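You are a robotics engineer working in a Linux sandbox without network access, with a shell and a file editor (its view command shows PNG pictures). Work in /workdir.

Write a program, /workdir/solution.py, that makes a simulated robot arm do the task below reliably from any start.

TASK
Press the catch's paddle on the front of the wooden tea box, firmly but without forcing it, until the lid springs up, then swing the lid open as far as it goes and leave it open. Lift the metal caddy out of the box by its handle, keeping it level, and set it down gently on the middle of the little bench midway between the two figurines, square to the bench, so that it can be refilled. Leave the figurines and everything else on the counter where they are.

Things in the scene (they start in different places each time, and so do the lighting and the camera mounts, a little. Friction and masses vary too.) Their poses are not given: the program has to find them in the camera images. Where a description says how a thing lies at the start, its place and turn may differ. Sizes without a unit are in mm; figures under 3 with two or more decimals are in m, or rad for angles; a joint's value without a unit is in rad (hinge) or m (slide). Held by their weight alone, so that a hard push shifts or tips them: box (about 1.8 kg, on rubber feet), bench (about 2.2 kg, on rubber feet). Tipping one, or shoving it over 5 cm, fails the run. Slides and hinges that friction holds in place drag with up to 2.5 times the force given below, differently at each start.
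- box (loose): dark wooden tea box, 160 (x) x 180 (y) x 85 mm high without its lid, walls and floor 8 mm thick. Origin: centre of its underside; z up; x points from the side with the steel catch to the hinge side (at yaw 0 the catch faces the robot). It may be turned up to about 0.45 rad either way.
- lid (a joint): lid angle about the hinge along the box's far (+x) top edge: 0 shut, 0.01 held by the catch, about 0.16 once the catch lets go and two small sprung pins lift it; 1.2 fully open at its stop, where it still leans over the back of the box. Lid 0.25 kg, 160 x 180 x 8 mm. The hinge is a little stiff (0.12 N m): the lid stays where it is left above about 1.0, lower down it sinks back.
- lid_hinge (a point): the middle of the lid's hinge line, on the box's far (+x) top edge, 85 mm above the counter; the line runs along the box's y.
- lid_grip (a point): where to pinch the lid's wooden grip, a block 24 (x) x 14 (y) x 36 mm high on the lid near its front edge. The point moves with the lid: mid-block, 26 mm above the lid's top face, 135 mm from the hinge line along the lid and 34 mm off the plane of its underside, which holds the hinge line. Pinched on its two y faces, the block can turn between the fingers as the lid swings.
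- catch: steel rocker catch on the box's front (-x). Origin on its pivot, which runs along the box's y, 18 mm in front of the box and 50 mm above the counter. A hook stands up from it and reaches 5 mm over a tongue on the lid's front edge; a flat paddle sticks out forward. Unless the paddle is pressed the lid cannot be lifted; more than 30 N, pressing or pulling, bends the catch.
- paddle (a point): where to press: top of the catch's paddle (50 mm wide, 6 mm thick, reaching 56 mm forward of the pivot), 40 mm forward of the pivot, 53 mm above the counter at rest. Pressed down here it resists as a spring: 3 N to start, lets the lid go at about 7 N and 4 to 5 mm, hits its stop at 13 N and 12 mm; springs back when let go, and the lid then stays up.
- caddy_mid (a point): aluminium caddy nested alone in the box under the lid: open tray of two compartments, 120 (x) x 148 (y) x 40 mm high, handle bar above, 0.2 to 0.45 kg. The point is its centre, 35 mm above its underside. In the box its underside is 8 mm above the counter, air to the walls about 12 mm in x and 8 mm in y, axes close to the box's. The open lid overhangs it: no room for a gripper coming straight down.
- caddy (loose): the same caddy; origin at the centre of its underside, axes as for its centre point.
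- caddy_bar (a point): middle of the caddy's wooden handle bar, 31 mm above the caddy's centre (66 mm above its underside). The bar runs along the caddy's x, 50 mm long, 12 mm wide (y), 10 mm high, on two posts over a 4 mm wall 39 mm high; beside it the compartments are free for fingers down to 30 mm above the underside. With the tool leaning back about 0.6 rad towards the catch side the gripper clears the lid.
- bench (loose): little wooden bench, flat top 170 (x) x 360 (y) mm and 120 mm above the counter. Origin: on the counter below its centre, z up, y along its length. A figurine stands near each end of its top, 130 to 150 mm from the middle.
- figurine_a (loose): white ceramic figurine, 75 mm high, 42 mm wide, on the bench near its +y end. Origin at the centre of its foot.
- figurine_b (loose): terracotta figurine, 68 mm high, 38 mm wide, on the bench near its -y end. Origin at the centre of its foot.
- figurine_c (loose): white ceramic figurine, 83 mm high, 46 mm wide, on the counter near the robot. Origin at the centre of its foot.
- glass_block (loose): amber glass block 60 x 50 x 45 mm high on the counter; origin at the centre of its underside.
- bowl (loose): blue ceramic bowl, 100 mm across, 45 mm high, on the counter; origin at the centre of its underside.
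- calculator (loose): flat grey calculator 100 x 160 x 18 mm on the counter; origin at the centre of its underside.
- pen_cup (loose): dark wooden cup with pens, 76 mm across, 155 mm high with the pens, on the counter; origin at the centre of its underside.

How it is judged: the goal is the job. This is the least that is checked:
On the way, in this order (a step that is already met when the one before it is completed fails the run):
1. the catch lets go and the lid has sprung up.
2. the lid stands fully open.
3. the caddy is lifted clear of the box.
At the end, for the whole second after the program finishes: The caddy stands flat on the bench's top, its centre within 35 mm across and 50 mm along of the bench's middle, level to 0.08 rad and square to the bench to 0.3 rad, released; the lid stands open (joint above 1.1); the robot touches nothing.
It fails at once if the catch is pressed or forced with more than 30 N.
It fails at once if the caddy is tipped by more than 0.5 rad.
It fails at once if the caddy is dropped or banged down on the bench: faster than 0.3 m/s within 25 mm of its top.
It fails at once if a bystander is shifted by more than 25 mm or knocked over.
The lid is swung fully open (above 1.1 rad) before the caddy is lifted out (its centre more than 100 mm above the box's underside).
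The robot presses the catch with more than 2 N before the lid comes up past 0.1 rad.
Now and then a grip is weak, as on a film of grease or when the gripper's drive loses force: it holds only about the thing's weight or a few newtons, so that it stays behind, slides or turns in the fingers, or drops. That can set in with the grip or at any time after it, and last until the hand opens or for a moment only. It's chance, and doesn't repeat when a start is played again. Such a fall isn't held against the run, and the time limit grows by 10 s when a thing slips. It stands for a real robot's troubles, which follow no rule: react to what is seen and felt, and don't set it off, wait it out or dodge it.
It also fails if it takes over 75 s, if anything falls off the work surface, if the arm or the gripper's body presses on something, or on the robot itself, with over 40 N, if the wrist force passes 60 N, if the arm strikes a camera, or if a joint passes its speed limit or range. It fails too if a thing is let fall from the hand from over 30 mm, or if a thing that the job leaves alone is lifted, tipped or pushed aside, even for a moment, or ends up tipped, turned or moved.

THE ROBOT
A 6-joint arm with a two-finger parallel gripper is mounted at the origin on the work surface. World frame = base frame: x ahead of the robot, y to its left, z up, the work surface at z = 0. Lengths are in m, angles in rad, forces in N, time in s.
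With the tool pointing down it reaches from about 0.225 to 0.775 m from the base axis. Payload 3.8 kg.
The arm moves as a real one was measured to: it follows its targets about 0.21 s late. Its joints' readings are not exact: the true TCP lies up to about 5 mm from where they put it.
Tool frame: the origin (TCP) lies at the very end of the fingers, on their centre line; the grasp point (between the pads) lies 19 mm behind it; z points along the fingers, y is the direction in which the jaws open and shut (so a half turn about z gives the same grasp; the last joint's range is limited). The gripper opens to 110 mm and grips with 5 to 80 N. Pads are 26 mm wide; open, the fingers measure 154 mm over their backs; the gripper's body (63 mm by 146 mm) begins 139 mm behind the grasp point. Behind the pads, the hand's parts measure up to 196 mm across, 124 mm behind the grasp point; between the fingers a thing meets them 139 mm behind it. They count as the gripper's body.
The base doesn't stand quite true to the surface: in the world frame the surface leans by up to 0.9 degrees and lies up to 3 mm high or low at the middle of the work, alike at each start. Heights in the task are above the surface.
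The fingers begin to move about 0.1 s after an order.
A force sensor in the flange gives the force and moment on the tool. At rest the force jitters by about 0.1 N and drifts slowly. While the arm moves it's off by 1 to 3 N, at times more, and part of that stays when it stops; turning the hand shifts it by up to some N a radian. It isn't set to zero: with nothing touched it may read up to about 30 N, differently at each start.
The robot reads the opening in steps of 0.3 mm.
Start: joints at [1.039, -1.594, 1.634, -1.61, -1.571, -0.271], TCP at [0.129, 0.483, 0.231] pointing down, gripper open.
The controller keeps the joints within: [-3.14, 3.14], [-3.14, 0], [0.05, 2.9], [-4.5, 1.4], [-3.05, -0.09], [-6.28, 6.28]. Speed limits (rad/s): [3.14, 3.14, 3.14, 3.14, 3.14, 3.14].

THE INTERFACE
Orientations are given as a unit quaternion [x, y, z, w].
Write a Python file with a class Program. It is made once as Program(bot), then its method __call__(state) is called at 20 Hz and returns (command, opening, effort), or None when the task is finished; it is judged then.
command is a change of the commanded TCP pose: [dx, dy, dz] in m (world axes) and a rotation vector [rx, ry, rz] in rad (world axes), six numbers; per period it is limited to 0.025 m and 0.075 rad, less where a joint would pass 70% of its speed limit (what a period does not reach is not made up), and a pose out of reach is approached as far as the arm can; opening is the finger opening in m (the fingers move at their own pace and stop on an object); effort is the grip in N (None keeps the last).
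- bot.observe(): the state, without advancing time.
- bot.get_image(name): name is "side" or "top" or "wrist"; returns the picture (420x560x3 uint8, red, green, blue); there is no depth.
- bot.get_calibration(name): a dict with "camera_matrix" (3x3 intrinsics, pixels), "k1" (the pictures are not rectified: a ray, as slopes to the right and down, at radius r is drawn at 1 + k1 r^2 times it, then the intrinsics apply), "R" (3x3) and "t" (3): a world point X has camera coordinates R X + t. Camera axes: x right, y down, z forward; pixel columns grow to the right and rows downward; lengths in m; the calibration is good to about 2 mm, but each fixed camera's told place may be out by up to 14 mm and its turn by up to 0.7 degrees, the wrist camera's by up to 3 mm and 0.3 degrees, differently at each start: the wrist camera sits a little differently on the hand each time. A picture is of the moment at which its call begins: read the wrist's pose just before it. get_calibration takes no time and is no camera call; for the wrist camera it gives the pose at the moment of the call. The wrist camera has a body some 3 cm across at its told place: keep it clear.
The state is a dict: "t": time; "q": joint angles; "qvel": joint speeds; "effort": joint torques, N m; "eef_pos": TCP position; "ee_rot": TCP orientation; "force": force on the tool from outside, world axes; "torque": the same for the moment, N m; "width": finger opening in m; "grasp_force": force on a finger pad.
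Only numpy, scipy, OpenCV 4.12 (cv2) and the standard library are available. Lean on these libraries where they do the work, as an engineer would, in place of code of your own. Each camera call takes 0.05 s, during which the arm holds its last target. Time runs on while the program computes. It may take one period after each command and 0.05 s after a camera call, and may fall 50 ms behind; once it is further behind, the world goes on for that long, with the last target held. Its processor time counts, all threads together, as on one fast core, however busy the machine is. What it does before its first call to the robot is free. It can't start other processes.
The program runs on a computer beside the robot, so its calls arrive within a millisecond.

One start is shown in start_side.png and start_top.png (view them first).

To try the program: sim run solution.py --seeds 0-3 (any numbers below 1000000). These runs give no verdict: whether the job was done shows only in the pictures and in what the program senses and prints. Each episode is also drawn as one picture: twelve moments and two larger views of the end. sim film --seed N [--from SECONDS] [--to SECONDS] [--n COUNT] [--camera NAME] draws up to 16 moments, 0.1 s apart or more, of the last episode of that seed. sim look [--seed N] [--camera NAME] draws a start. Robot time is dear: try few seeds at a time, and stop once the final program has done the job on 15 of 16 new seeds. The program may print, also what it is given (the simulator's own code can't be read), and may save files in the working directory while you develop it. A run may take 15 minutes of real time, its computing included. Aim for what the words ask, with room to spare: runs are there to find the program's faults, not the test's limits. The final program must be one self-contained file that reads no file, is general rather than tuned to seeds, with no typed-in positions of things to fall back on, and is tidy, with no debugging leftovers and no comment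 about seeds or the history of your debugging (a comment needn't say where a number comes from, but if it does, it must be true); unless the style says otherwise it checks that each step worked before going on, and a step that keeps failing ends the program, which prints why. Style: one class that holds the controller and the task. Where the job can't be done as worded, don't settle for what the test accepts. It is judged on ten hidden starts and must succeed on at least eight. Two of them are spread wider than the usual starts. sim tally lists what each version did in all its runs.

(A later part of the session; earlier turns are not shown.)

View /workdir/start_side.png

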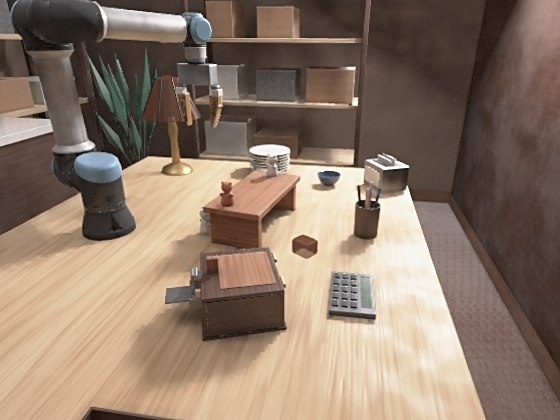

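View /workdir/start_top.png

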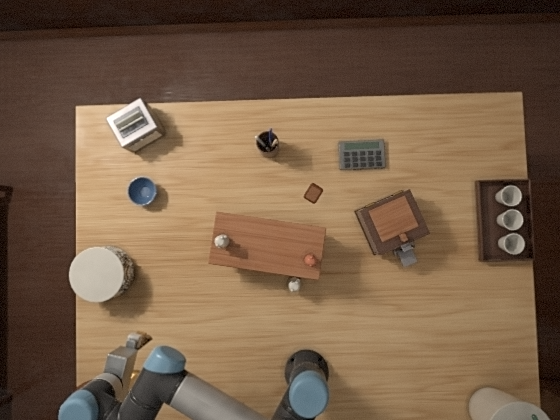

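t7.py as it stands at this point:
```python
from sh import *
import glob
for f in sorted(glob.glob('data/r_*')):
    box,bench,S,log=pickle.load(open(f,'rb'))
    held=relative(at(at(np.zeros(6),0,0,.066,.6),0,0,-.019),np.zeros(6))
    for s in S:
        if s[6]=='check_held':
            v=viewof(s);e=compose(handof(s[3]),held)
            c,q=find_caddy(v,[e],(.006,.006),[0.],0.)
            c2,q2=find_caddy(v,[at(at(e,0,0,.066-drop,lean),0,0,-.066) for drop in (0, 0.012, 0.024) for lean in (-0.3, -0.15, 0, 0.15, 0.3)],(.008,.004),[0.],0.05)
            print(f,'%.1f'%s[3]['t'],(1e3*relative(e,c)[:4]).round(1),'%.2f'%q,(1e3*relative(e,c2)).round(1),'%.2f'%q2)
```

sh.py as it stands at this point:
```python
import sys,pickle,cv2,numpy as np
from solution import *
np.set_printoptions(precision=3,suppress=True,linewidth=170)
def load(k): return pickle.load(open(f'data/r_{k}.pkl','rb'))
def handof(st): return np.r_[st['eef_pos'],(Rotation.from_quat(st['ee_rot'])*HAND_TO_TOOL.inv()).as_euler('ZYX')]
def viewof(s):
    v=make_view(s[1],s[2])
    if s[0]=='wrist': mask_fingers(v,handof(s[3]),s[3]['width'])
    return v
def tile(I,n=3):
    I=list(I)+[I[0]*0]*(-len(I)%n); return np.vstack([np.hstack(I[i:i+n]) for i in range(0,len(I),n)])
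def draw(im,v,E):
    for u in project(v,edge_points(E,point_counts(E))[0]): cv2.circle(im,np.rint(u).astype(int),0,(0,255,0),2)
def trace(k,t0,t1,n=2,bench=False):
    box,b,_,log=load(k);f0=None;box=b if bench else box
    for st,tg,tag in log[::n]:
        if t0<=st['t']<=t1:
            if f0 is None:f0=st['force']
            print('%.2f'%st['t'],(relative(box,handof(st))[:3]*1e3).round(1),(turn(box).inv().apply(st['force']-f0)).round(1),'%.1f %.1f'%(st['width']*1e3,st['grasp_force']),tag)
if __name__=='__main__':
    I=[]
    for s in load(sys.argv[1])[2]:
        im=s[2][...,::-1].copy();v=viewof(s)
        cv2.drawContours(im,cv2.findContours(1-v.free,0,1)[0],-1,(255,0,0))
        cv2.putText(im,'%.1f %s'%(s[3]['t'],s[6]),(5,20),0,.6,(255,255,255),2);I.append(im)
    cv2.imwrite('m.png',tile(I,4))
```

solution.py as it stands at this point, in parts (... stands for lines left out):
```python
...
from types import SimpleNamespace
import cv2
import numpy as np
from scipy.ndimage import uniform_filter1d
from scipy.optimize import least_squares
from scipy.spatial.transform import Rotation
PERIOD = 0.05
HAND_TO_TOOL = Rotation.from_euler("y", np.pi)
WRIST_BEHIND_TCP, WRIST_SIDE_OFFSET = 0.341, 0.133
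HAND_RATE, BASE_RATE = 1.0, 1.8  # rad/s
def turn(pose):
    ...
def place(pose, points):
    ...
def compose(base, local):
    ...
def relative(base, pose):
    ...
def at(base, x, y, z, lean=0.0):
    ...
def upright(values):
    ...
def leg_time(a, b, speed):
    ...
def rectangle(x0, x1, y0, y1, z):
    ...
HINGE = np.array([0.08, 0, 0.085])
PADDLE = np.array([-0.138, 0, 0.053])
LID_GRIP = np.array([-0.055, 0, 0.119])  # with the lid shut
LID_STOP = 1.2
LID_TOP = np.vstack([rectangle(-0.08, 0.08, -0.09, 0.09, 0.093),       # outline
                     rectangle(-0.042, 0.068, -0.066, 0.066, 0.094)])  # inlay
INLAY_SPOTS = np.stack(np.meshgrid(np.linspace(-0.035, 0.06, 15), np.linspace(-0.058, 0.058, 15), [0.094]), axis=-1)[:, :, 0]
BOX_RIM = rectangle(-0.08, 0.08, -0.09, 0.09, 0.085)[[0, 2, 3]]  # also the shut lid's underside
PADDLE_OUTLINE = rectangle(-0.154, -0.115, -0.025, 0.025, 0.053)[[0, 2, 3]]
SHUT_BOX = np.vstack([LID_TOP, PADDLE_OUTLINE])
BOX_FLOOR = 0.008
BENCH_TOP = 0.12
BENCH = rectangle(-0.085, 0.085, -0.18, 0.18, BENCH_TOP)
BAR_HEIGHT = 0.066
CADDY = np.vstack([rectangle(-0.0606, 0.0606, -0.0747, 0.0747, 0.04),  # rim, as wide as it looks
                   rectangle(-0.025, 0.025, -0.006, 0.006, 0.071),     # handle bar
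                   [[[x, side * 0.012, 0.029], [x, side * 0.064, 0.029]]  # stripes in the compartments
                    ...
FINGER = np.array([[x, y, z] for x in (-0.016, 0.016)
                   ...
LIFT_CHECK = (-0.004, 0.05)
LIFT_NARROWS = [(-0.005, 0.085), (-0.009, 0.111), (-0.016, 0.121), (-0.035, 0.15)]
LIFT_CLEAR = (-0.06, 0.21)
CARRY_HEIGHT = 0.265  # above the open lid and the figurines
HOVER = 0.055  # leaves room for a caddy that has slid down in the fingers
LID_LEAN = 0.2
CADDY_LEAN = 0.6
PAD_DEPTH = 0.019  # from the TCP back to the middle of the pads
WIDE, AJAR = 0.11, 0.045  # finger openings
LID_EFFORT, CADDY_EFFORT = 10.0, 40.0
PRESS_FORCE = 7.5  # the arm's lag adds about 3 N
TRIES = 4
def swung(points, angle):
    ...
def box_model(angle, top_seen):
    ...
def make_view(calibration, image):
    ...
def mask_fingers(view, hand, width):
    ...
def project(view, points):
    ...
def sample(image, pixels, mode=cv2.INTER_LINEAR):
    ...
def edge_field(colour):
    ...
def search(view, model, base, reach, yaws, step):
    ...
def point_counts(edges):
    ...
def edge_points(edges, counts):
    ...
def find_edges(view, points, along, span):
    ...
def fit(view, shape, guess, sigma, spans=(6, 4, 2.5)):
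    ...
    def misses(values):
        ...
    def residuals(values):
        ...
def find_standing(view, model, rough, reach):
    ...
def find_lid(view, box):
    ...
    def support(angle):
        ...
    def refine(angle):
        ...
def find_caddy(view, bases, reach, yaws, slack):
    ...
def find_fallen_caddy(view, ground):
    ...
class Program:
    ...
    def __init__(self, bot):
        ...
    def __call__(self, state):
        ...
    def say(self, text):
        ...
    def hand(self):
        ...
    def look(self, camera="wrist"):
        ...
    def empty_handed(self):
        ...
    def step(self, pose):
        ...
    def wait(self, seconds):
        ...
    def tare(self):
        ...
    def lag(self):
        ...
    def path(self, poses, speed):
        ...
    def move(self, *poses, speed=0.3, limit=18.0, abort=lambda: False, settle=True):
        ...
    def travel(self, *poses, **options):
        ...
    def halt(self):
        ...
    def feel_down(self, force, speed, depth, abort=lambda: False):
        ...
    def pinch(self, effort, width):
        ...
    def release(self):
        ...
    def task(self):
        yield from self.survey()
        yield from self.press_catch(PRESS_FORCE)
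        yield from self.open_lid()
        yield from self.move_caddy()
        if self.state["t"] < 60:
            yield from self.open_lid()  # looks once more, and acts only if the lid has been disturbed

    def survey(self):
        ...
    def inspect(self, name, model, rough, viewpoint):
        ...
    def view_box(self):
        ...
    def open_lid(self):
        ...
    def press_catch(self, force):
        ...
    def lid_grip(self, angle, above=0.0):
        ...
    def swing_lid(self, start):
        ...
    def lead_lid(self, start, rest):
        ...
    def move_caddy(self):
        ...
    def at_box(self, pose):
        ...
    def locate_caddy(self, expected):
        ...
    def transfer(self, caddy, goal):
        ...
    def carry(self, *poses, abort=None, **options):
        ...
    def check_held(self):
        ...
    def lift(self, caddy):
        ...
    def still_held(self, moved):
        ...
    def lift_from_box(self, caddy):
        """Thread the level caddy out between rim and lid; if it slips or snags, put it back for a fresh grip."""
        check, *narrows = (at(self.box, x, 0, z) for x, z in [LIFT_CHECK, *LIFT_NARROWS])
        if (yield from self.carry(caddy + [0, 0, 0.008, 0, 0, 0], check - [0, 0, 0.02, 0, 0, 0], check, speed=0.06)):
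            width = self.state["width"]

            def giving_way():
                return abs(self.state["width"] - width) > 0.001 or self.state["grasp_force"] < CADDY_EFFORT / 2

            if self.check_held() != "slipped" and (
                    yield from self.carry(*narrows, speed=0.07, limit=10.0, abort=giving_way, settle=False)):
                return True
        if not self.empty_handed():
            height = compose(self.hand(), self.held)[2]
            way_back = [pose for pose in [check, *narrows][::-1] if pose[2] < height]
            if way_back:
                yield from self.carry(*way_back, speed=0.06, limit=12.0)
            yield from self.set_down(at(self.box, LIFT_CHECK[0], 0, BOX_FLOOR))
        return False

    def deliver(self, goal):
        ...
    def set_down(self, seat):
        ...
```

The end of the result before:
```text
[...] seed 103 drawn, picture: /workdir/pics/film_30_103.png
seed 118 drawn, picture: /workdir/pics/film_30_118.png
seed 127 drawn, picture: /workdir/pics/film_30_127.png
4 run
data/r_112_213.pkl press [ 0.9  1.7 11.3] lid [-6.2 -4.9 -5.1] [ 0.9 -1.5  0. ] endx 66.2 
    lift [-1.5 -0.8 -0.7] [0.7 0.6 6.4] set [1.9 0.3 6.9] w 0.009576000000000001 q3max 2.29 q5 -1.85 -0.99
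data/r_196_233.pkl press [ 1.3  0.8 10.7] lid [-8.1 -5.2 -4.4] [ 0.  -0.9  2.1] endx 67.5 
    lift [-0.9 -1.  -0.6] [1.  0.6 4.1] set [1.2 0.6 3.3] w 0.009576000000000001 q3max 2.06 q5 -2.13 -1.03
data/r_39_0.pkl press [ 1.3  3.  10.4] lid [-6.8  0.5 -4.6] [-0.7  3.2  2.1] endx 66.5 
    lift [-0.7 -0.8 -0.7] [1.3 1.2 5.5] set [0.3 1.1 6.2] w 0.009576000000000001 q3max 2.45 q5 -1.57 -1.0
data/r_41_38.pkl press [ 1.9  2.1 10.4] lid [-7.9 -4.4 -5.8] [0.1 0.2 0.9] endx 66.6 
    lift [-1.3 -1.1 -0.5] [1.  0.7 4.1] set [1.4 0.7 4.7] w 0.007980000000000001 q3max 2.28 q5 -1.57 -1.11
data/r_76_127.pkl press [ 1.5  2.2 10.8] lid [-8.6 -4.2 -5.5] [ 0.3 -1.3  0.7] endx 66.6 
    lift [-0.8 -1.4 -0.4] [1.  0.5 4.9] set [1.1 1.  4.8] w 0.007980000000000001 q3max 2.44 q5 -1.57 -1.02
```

```bash
cd /workdir; python3 t7.py; python3 -c "
from sh import *
for k in('41_38','76_127'):
    box,_,_,log=load(k);w=0
    for st,tg,tag in log:
        if 'transfer' in tag and st['width']<.012 and abs(st['width']-w)>1e-4: print(k,st['t'],st['width'],st['grasp_force'],tag,relative(box,handof(st))[:3])
        w=st['width']
"; python3 sh.py 76_127
```

View /workdir/m.png

```text
data/r_112_213.pkl 26.7 [-0.7  2.4  0.4 -3.2] 1.00 [-0.9  2.6  0.8  2.4 -1.9 18.1] 1.00
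data/r_112_213.pkl 30.4 [-0.7  2.4  0.5 -3.4] 1.00 [-1.   2.6  1.   1.7  5.  16.2] 1.00
data/r_112_213.pkl 40.1 [-0.9  2.4  0.7 -3.8] 1.00 [-1.1  2.5  1.3  1.8 -2.7 16.8] 1.00
data/r_112_213.pkl 45.2 [-1.   2.2  0.5  0.2] 1.00 [-1.   2.4  0.7  4.1 -4.6 13.6] 0.99
data/r_196_233.pkl 27.7 [ 0.6  1.4  0.2 -5. ] 0.97 [ 0.3  1.5  0.4 -0.3  4.8 13.7] 0.96
data/r_196_233.pkl 33.8 [ 0.5  1.5 -0.1 -4.6] 0.97 [ 0.3  1.7  0.1  0.7  8.6 15.4] 1.00
data/r_39_0.pkl 25.6 [-0.7 -0.3  0.5 -4.5] 0.99 [ -0.6  -0.2   0.6   0.3 -12.1  14.6] 1.00
data/r_39_0.pkl 31.1 [-0.9 -0.3  0.3 -2.9] 1.00 [-1.  -0.1  0.6  0.8  2.  11.5] 1.00
data/r_41_38.pkl 26.2 [-0.6  2.2  0.3 -5.5] 1.00 [-1.   2.3  0.9 -0.4 10.2 15.3] 1.00
data/r_41_38.pkl 32.3 [-1.5  1.7 -1.3 -2.7] 0.97 [-1.1  1.8 -3.2 -0.4  6.5  7.2] 1.00
data/r_76_127.pkl 26.5 [-1.3  2.6 -0.  -2.7] 1.00 [-1.   2.8 -0.3  2.7 -5.1 19.1] 1.00
data/r_76_127.pkl 31.5 [-1.3  2.4 -0.7 -3.6] 0.97 [-4.3  2.5 -1.3  1.6  3.  13.5] 0.77
41_38 24.3917 0.009576000000000001 40.000581542844884 move_caddy/transfer/pinch/wait [ 0.013 -0.002  0.059]
41_38 29.0417 0.008512 31.353069869718908 move_caddy/transfer/deliver/carry/move [-0.049  0.     0.312]
41_38 29.0917 0.009576000000000001 19.633024742427096 move_caddy/transfer/deliver/carry/move [-0.048  0.003  0.313]
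41_38 29.1417 0.008246 40.186342634369794 move_caddy/transfer/deliver/carry/move [-0.048  0.007  0.314]
41_38 29.1917 0.007980000000000001 40.00009229857824 move_caddy/transfer/deliver/carry/move [-0.047  0.013  0.314]
76_127 24.6333 0.009576000000000001 39.997477969336614 move_caddy/transfer/pinch/wait [0.008 0.003 0.059]
76_127 24.8333 0.007980000000000001 40.02151664597477 move_caddy/transfer/pinch/wait [0.008 0.003 0.059]
```

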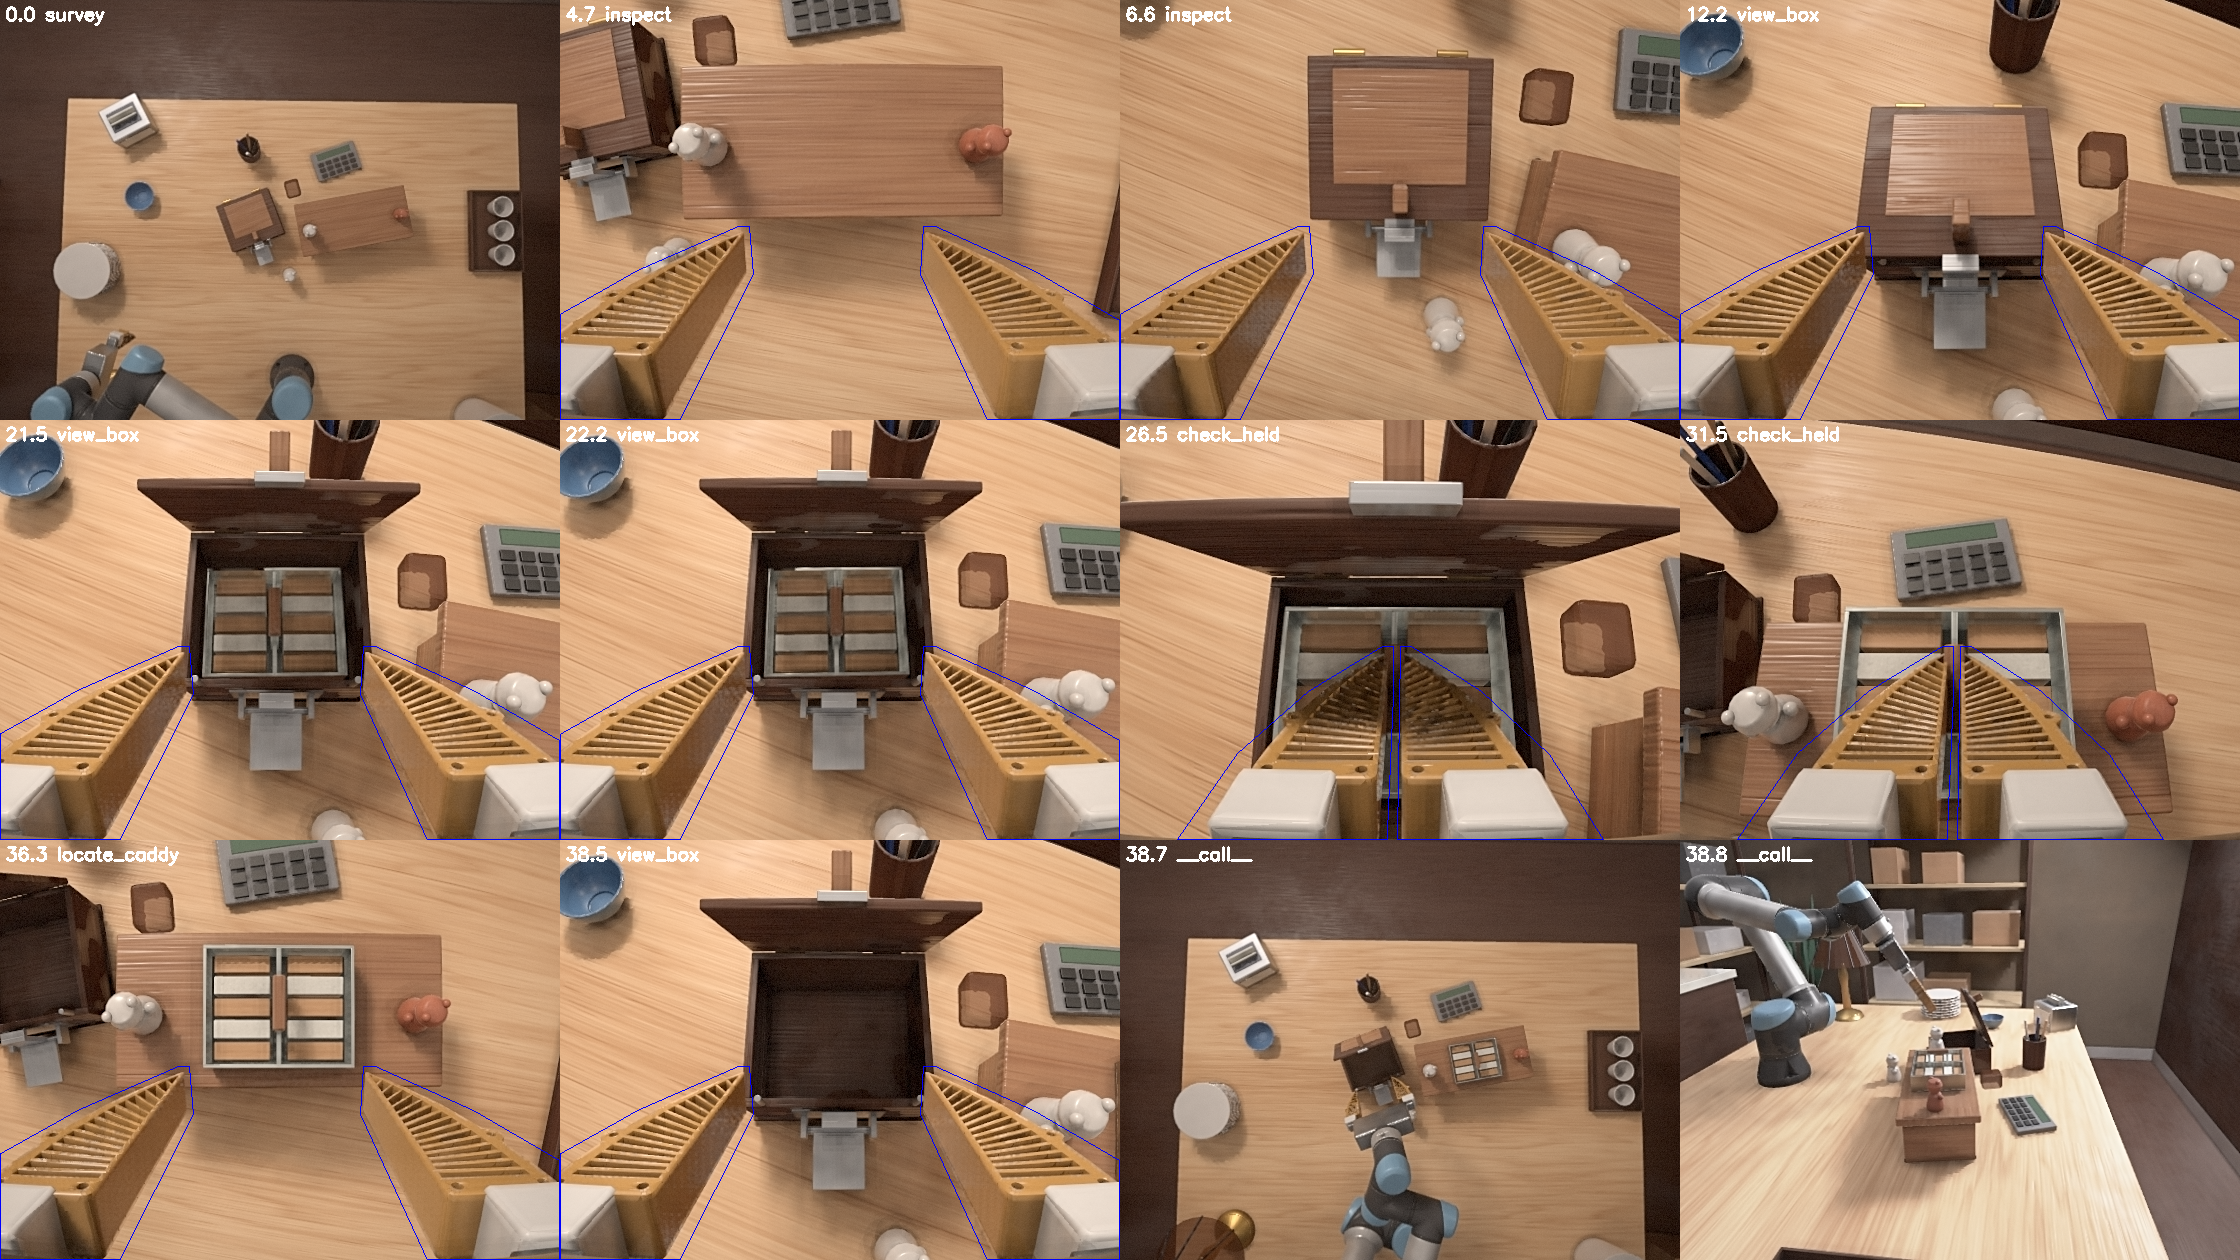

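```bash
cd /workdir; python3 - <<'E'
s=open('solution.py').read()
def rep(a,b):
    global s
    assert s.count(a)==1,a
    s=s.replace(a,b)
def between(a,b,new):
    global s
    i=s.index(a);j=s.index(b,i) if b else len(s)
    s=s[:i]+new+s[j:]
between("        if (yield from self.carry(caddy + [0, 0, 0.008","        if not self.empty_handed():\n            height",'''        width = self.state["width"]

        def giving_way():
            eased = abs(self.state["width"] - width) > 0.001 or self.state["grasp_force"] < CADDY_EFFORT / 2
            return self.empty_handed() or (eased and self.state["t"] < LAST_REGRIP)

        way_in = caddy + [0, 0, 0.008, 0, 0, 0], check - [0, 0, 0.02, 0, 0, 0], check
        if ((yield from self.carry(*way_in, speed=0.06, abort=giving_way))
                and self.check_held() != "slipped"
                and (yield from self.carry(*narrows, speed=0.07, limit=10.0, abort=giving_way, settle=False))):
            return True
''')
s=s.replace("way_in","off_floor")
rep("TRIES = 4\n","TRIES = 4\nLAST_REGRIP, LAST_LID_CHECK = 42.0, 60.0  # s; any later, these precautions would overrun the time limit\n")
rep('["t"] < 60:','["t"] < LAST_LID_CHECK:')
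open('solution.py','w').write(s)
E
sed -n '/^class Program/,$p' solution.py; awk 'length>120{print FILENAME": "FNR}' solution.py
```

```text
class Program:
    """The task is a generator that yields one command per period; RuntimeError in it ends the program."""

    def __init__(self, bot):
        self.bot = bot
        self.state = None
        self.target = None  # commanded pose of the hand
        self.opening, self.effort = WIDE, 20.0
        self.box = self.bench = None
        self.held = None  # pose of the caddy in the hand
        self.steps = self.task()

    def __call__(self, state):
        self.state = state
        if self.target is None:
            self.target = self.hand()
        try:
            return next(self.steps), self.opening, self.effort
        except StopIteration:
            self.say("done")
        except RuntimeError as reason:
            self.say(f"giving up: {reason}")
        return None

    def say(self, text):
        print(f"[{self.state['t']:5.1f} s] {text}")

    # ------------------------------------------------------------- sensing

    def hand(self):
        rotation = Rotation.from_quat(self.state["ee_rot"]) * HAND_TO_TOOL.inv()
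        return np.r_[self.state["eef_pos"], rotation.as_euler("ZYX")]

    def look(self, camera="wrist"):
        self.state = self.bot.observe()
        view = make_view(self.bot.get_calibration(camera), self.bot.get_image(camera))
        if camera == "wrist":
            mask_fingers(view, self.hand(), self.state["width"])
        return view

    def empty_handed(self):
        return self.state["width"] < 0.0035

    # -------------------------------------------------------------- motion

    def step(self, pose):
        """The command that takes the target to pose."""
        command = np.r_[pose[:3] - self.target[:3], (turn(pose) * turn(self.target).inv()).as_rotvec()]
        self.target = np.array(pose)
        return command

    def wait(self, seconds):
        for _ in range(round(seconds / PERIOD)):
            yield np.zeros(6)

    def tare(self):
        """Mean force over a moment at rest."""
        readings = []
        for command in self.wait(0.2):
            yield command
            readings.append(self.state["force"])
        return np.mean(readings, axis=0)

    def lag(self):
        """How far the hand is from its target; 1 rad counts as 0.2 m."""
        error = relative(self.target, self.hand())
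        return np.linalg.norm(error[:3]) + 0.2 * np.linalg.norm(error[3:])

    def path(self, poses, speed):
        """One pose per period through the given ones, with rounded corners and ramped speed."""
        knots = np.array([self.target, *poses])
        times = np.r_[0, np.cumsum([leg_time(a, b, speed) for a, b in zip(knots, knots[1:])])]
        ramp = 7 if speed > 0.15 else 3
        ticks = np.arange(-(ramp // 2), times[-1] / PERIOD + ramp // 2 + 1) * PERIOD
        line = np.column_stack([np.interp(ticks, times, column) for column in knots.T])
        return uniform_filter1d(line, ramp, axis=0, mode="nearest")[1:]

    def move(self, *poses, speed=0.3, limit=18.0, abort=lambda: False, settle=True):
        """Move through poses. Stops and returns False if the force changes by limit or abort() holds."""
        rest = self.state["force"]
        for _ in range(3):
            route = self.path(poses, speed)
            for k in range(len(route) + (16 if settle else 0)):
                if np.linalg.norm(self.state["force"] - rest) > limit or abort():
                    yield from self.halt()
                    return False
                if k >= len(route) and self.lag() < 0.0006:
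                    return True
                yield self.step(route[min(k, len(route) - 1)])
            if not settle or self.lag() < 0.003:
                return True
            self.target, poses = self.hand(), poses[-1:]  # the controller dropped part of the motion
        raise RuntimeError(f"the arm cannot reach {np.round(poses[-1], 3)}")

    def travel(self, *poses, **options):
        """Move where nothing should be in the way."""
        if not (yield from self.move(*poses, **options)):
            raise RuntimeError("the hand ran into something")

    def halt(self):
        """Pull the target, which runs ahead, back to where the hand is."""
        here = self.hand()
        while not np.allclose(here, self.target):
            gap = here - self.target
            yield self.step(self.target + gap / max(1, np.linalg.norm(gap[:3]) / 0.02, np.linalg.norm(gap[3:]) / 0.06))
        yield from self.wait(0.2)

    def feel_down(self, force, speed, depth, abort=lambda: False):
        """Creep down until pushed back with force; False if that does not happen within depth."""
        rest = yield from self.tare()
        for _ in range(round(depth / speed / PERIOD)):
            if self.state["force"][2] - rest[2] > force:
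                return True
            if abort():
                break
            yield self.step(self.target - [0, 0, speed * PERIOD, 0, 0, 0])
        return False

    def pinch(self, effort, width):
        """Close the fingers; True if they press on something about width wide."""
        self.opening, self.effort = 0.0, effort
        yield from self.wait(0.5)
        return abs(self.state["width"] - width) < 0.005 and self.state["grasp_force"] > effort / 2

    def release(self):
        self.opening = AJAR
        yield from self.wait(0.4)

    # ---------------------------------------------------------------- task

    def task(self):
        yield from self.survey()
        yield from self.press_catch(PRESS_FORCE)
        yield from self.open_lid()
        yield from self.move_caddy()
        if self.state["t"] < LAST_LID_CHECK:
            yield from self.open_lid()  # looks once more, and acts only if the lid has been disturbed

    def survey(self):
        """Find the bench and the box from above, then take a close look at each."""
        view = self.look("top")
        counter, reach, yaws = upright([0.55, 0, 0, 0]), (0.3, 0.6), np.arange(-0.9, 0.91, 0.04)
        bench, _ = search(view, BENCH, counter, reach, yaws, 0.004)
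        box, _ = search(view, SHUT_BOX, counter, reach, yaws, 0.004)
        yield from self.travel(self.target + [0.04, -0.01, 0.07, 0, 0, 0], settle=False)
        self.bench = yield from self.inspect("bench", BENCH, bench, [-0.095, 0, 0.31, 0.2])
        self.box = yield from self.inspect("box", SHUT_BOX, box, [-0.08, 0, 0.25, 0.1])

    def inspect(self, name, model, rough, viewpoint):
        for attempt in range(TRIES):
            yield from self.travel(at(rough, *np.add(viewpoint, attempt * np.array([-0.01, 0, 0.02, 0.08]))))
            pose, quality = find_standing(self.look(), model, rough, 0.05 + 0.02 * attempt)
            self.say(f"{name} at {np.round(pose[:4], 3)}, fit {quality:.2f}")
            if quality > 0.55 and abs(pose[2]) < 0.025:
                return pose
        raise RuntimeError(f"cannot make out the {name}")

    # ----------------------------------------------------------------- lid

    def view_box(self):
        """Look into the box from its front; updates its pose and returns the lid's angle and the picture."""
        self.opening = WIDE
        local = relative(self.box, self.target)
        detour = [] if local[0] < -0.02 and abs(local[1]) < 0.05 else [
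            np.r_[self.target[:2], max(self.target[2], 0.29), self.target[3:]], at(self.box, -0.07, 0, 0.29, 0.4)]
        for attempt in range(TRIES):
            yield from self.travel(*detour, at(self.box, -0.09 - 0.01 * attempt, 0, 0.205 + 0.02 * attempt, 0.55))
            detour = []
            view = self.look()
            box, angle, quality = find_lid(view, self.box)
            self.say(f"lid at {angle:.2f} rad, fit {quality:.2f}")
            if quality > 0.5:
                self.box = box
                return angle, view
        raise RuntimeError("cannot make out the lid")

    def open_lid(self):
        """Look at the lid, and swing it or press the catch again, until it stands at its stop."""
        presses = swings = 0
        while True:
            angle, _ = yield from self.view_box()
            if angle > LID_STOP - (0.04 if swings < 2 else 0.07):
                return
            if angle < 0.08:
                presses += 1
                if presses == TRIES:
                    raise RuntimeError("the catch does not let the lid go")
                yield from self.press_catch(PRESS_FORCE + 1.5 * presses)
            else:
                if swings == TRIES:
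                    raise RuntimeError("the lid does not stay open")
                yield from self.swing_lid(angle)
                swings += 1

    def press_catch(self, force):
        """Press the paddle with the shut fingertips until it pushes back with force."""
        self.opening, self.effort = 0.0, 20.0
        above = at(self.box, *PADDLE + [0, 0, 0.06])
        yield from self.travel(above, settle=False)
        yield from self.travel(at(self.box, *PADDLE + [0, 0, 0.012]), speed=0.12)
        if not (yield from self.feel_down(force, 0.014, 0.032)):
            self.say("the paddle was not felt")
        yield from self.wait(0.5)
        yield from self.travel(at(self.box, *PADDLE + [0, 0, 0.1], 0.15), limit=25.0, settle=False)

    def lid_grip(self, angle, above=0.0):
        """Hand pose with the fingertips just past the lid's grip point, so that they clear the lid."""
        return at(self.box, *swung(LID_GRIP, angle) + [0.002, 0, above - 0.009], LID_LEAN)

    def swing_lid(self, start):
        """Pinch the lid's grip and lead it round the hinge to its stop."""
        self.opening = AJAR
        over = self.lid_grip(start, 0.06)
        yield from self.travel(np.r_[self.target[:2], max(self.target[2], over[2]), self.target[3:]], over, settle=False)
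        if (yield from self.move(self.lid_grip(start), speed=0.1, limit=8.0)):
            rest = yield from self.tare()
            if not ((yield from self.pinch(LID_EFFORT, 0.014)) and (yield from self.lead_lid(start, rest))):
                self.say("lost the lid's grip")
            yield from self.release()
        yield from self.travel(self.target + [0, 0, 0.04, 0, 0, 0], limit=25.0, settle=False)

    def lead_lid(self, start, rest):
        """Follow the arc, giving way to forces across it, and creep the last bit until the stop is felt."""
        near = max(start, LID_STOP - 0.03)
        share = np.linspace(0, 1, round((0.5 + 2.3 * (near - start)) / PERIOD))
        sweep = start + (near - start) * share ** 2 * (3 - 2 * share)
        creep = np.r_[[near] * 4, np.arange(near, LID_STOP + 0.1, 0.06 * PERIOD)]
        give, drag = np.zeros(2), []
        for k, angle in enumerate(np.r_[sweep, creep]):
            if self.empty_handed():
                return False
            arm = swung(LID_GRIP, angle) - HINGE
            radial = turn(self.box).apply(arm / np.linalg.norm(arm))
            across = np.array([radial, turn(self.box).apply([0, 1, 0])])
            force = self.state["force"] - rest
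            if np.linalg.norm(force) > 18:
                break
            if k >= len(sweep):
                drag.append(force @ np.cross(*across))
                if len(drag) > 8 and np.mean(drag[-2:]) > np.median(drag) + 1.8:
                    break
            load = across @ force
            give = np.clip(give + 1.5e-5 * (load - np.clip(load, -1.5, 1.5)), -0.006, 0.006)
            yield self.step(self.lid_grip(angle) + np.r_[give @ across, 0, 0, 0])
        yield self.step(self.hand())
        return True

    # --------------------------------------------------------------- caddy

    def move_caddy(self):
        """Pick and place, looking for the caddy afresh each time, until it stands on the bench's middle."""
        goal = at(self.bench, 0, 0, BENCH_TOP)
        caddy = yield from self.locate_caddy(at(self.box, 0, 0, BOX_FLOOR))
        for _ in range(TRIES):
            last_known = yield from self.transfer(caddy, goal)
            caddy = yield from self.locate_caddy(last_known)
            error = relative(goal, caddy)
            if np.abs(error[:3]).max() < 0.018 and np.abs(error[3:]).max() < 0.12:
                self.say(f"caddy stands {1000 * np.hypot(*error[:2]):.0f} mm from the bench's middle")
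                return
        raise RuntimeError("the caddy keeps failing to arrive on the bench")

    def at_box(self, pose):
        return np.abs(relative(self.box, pose)[:2] - [-0.02, 0]).max() < 0.11

    def locate_caddy(self, expected):
        """Find the caddy: standing below the expected pose or, failing that, fallen anywhere around there."""
        self.opening = WIDE
        ground = upright(np.r_[expected[:2], 0, expected[3]])
        if self.at_box(expected):
            angle, view = yield from self.view_box()
            if angle < LID_STOP - 0.07:
                yield from self.open_lid()
                view = self.look()
            seat = at(self.box, 0, 0, BOX_FLOOR)
        else:
            yield from self.travel(at(ground, -0.07, 0, 0.3, 0.25))
            view = self.look()
            seat = at(ground, 0, 0, self.bench[2] + BENCH_TOP)
        caddy, quality = find_caddy(view, [seat], (0.02, 0.02), np.arange(-0.12, 0.13, 0.03), 0.0)
        for back, height, lean in ((-0.05, 0.34, 0.1), (-0.1, 0.36, 0.3), (0.0, 0.38, 0.0)):
            if quality > 0.75:
                break
            if self.target[2] < 0.3:
                yield from self.travel(np.r_[self.target[:2], 0.3, self.target[3:]], settle=False)
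            yield from self.travel(at(ground, back, 0, height, lean))
            caddy, quality = find_fallen_caddy(self.look(), ground)
        self.say(f"caddy at {np.round(caddy, 3)}, fit {quality:.2f}")
        if quality <= 0.75:
            raise RuntimeError("cannot find the caddy standing handle up")
        return caddy

    def transfer(self, caddy, goal):
        """One try at taking the caddy to goal. Ends with the hand open and clear; returns where the caddy may be."""
        lean = np.clip((CADDY_LEAN if self.at_box(caddy) else 0.3) + caddy[4], -0.3, 1.0)
        grip = at(at(caddy, 0, 0, BAR_HEIGHT, lean), 0, 0, -PAD_DEPTH)
        self.held = relative(grip, caddy)
        self.opening = AJAR
        yield from self.travel(at(grip, 0, 0, 0.08), settle=False)
        gripped = (yield from self.move(grip, speed=0.1, limit=10.0)) and (yield from self.pinch(CADDY_EFFORT, 0.011))
        if not gripped:
            self.say("no firm grip on the caddy")
        elif not ((yield from self.lift(caddy)) and (yield from self.deliver(goal))):
            self.say("the caddy did not come along")
        last_known = compose(self.hand(), self.held) if gripped else caddy
        yield from self.release()
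        yield from self.travel(at(self.target, 0, 0, 0.08), limit=25.0, settle=False)
        return last_known

    def carry(self, *poses, abort=None, **options):
        """Move the held caddy through poses; False if it is lost or stopped on the way."""
        hand = relative(self.held, np.zeros(6))
        route = [compose(pose, hand) for pose in poses]
        return (yield from self.move(*route, abort=abort or self.empty_handed, **options))

    def check_held(self):
        """See how the caddy hangs in the hand: "firm", "slipped" or "unseen". Updates self.held."""
        view, hand = self.look(), self.hand()
        expected = compose(hand, self.held)
        caddy, quality = find_caddy(view, [expected], (0.006, 0.006), [0.0], 0.0)
        if quality > 0.85 and np.linalg.norm(caddy[:3] - expected[:3]) < 0.007:
            sideways = relative(expected, caddy)[1]  # the pinch has centred the bar between the fingers
            self.held = compose(self.held, upright([0, sideways, 0, 0]))
            return "firm"
        bases = [at(at(expected, 0, 0, BAR_HEIGHT - drop, swing), 0, 0, -BAR_HEIGHT)
                 for drop in (0, 0.012, 0.024) for swing in (-0.3, -0.15, 0, 0.15, 0.3)]
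        caddy, quality = find_caddy(view, bases, (0.008, 0.004), [0.0], 0.05)
        if quality < 0.8:
            return "unseen"
        self.held, shift = relative(hand, caddy), relative(expected, caddy)
        self.say(f"caddy has moved in the hand by {np.round(shift, 3)}, fit {quality:.2f}")
        return "slipped" if np.abs(shift[:3]).max() > 0.006 or np.abs(shift[3:]).max() > 0.08 else "firm"

    def lift(self, caddy):
        """Raise the caddy to the carrying height; False if it is lost or had to be put back."""
        local = relative(self.box, caddy)
        if self.at_box(caddy) and local[2] < 0.02 and np.abs(local[3:]).max() < 0.15:
            if not (yield from self.lift_from_box(caddy)):
                return False
            way_up = [at(self.box, x, 0, z) for x, z in (LIFT_CLEAR, (LIFT_CLEAR[0], CARRY_HEIGHT))]
        else:
            spot = at(self.box, min(local[0], LIFT_CLEAR[0]), local[1], 0)[:2] if self.at_box(caddy) else caddy[:2]
            way_up = [caddy + [0, 0, 0.04, 0, 0, 0], np.r_[spot, max(caddy[2] + 0.04, LIFT_CLEAR[1]), caddy[3:]],
                      upright(np.r_[spot, CARRY_HEIGHT, caddy[3]])]
        return self.still_held((yield from self.carry(*way_up, speed=0.2, settle=False)))

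    def still_held(self, moved):
        if not moved and not self.empty_handed():
            raise RuntimeError("the caddy ran into something")
        return moved

    def lift_from_box(self, caddy):
        """Thread the level caddy out between rim and lid; if it slips or snags, put it back for a fresh grip."""
        check, *narrows = (at(self.box, x, 0, z) for x, z in [LIFT_CHECK, *LIFT_NARROWS])
        width = self.state["width"]

        def giving_way():
            eased = abs(self.state["width"] - width) > 0.001 or self.state["grasp_force"] < CADDY_EFFORT / 2
            return self.empty_handed() or (eased and self.state["t"] < LAST_REGRIP)

        off_floor = caddy + [0, 0, 0.008, 0, 0, 0], check - [0, 0, 0.02, 0, 0, 0], check
        if ((yield from self.carry(*off_floor, speed=0.06, abort=giving_way))
                and self.check_held() != "slipped"
                and (yield from self.carry(*narrows, speed=0.07, limit=10.0, abort=giving_way, settle=False))):
            return True
        if not self.empty_handed():
            height = compose(self.hand(), self.held)[2]
            way_back = [pose for pose in [check, *narrows][::-1] if pose[2] < height]
            if way_back:
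                yield from self.carry(*way_back, speed=0.06, limit=12.0)
            yield from self.set_down(at(self.box, LIFT_CHECK[0], 0, BOX_FLOOR))
        return False

    def deliver(self, goal):
        """Carry the caddy over the goal and set it down; False if it is lost on the way."""
        route = at(goal, 0, 0, CARRY_HEIGHT - BENCH_TOP), at(goal, 0, 0, HOVER)
        return self.still_held((yield from self.carry(*route, speed=0.25))) and (yield from self.set_down(goal))

    def set_down(self, seat):
        """Lower the caddy from just above seat until that takes its weight; False if it is lost first."""
        if self.empty_handed():
            return False
        hold = self.check_held()
        if hold == "unseen":
            landed = yield from self.feel_down(2.0, 0.01, HOVER + 0.02, self.empty_handed)
        else:
            gap = 0.007 if hold == "firm" else 0.014
            height = max(relative(seat, compose(self.hand(), self.held))[2], gap)
            stopped = not (yield from self.carry(at(seat, 0, 0, height), at(seat, 0, 0, gap), speed=0.06, limit=7.0))
            landed = stopped or (yield from self.feel_down(2.0, 0.006, gap + 0.015, self.empty_handed))
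        yield from self.halt()
        if not landed and not self.empty_handed():
            self.say("the touchdown was not felt")
        return not self.empty_handed()
solution.py: 61
solution.py: 78
solution.py: 513
```

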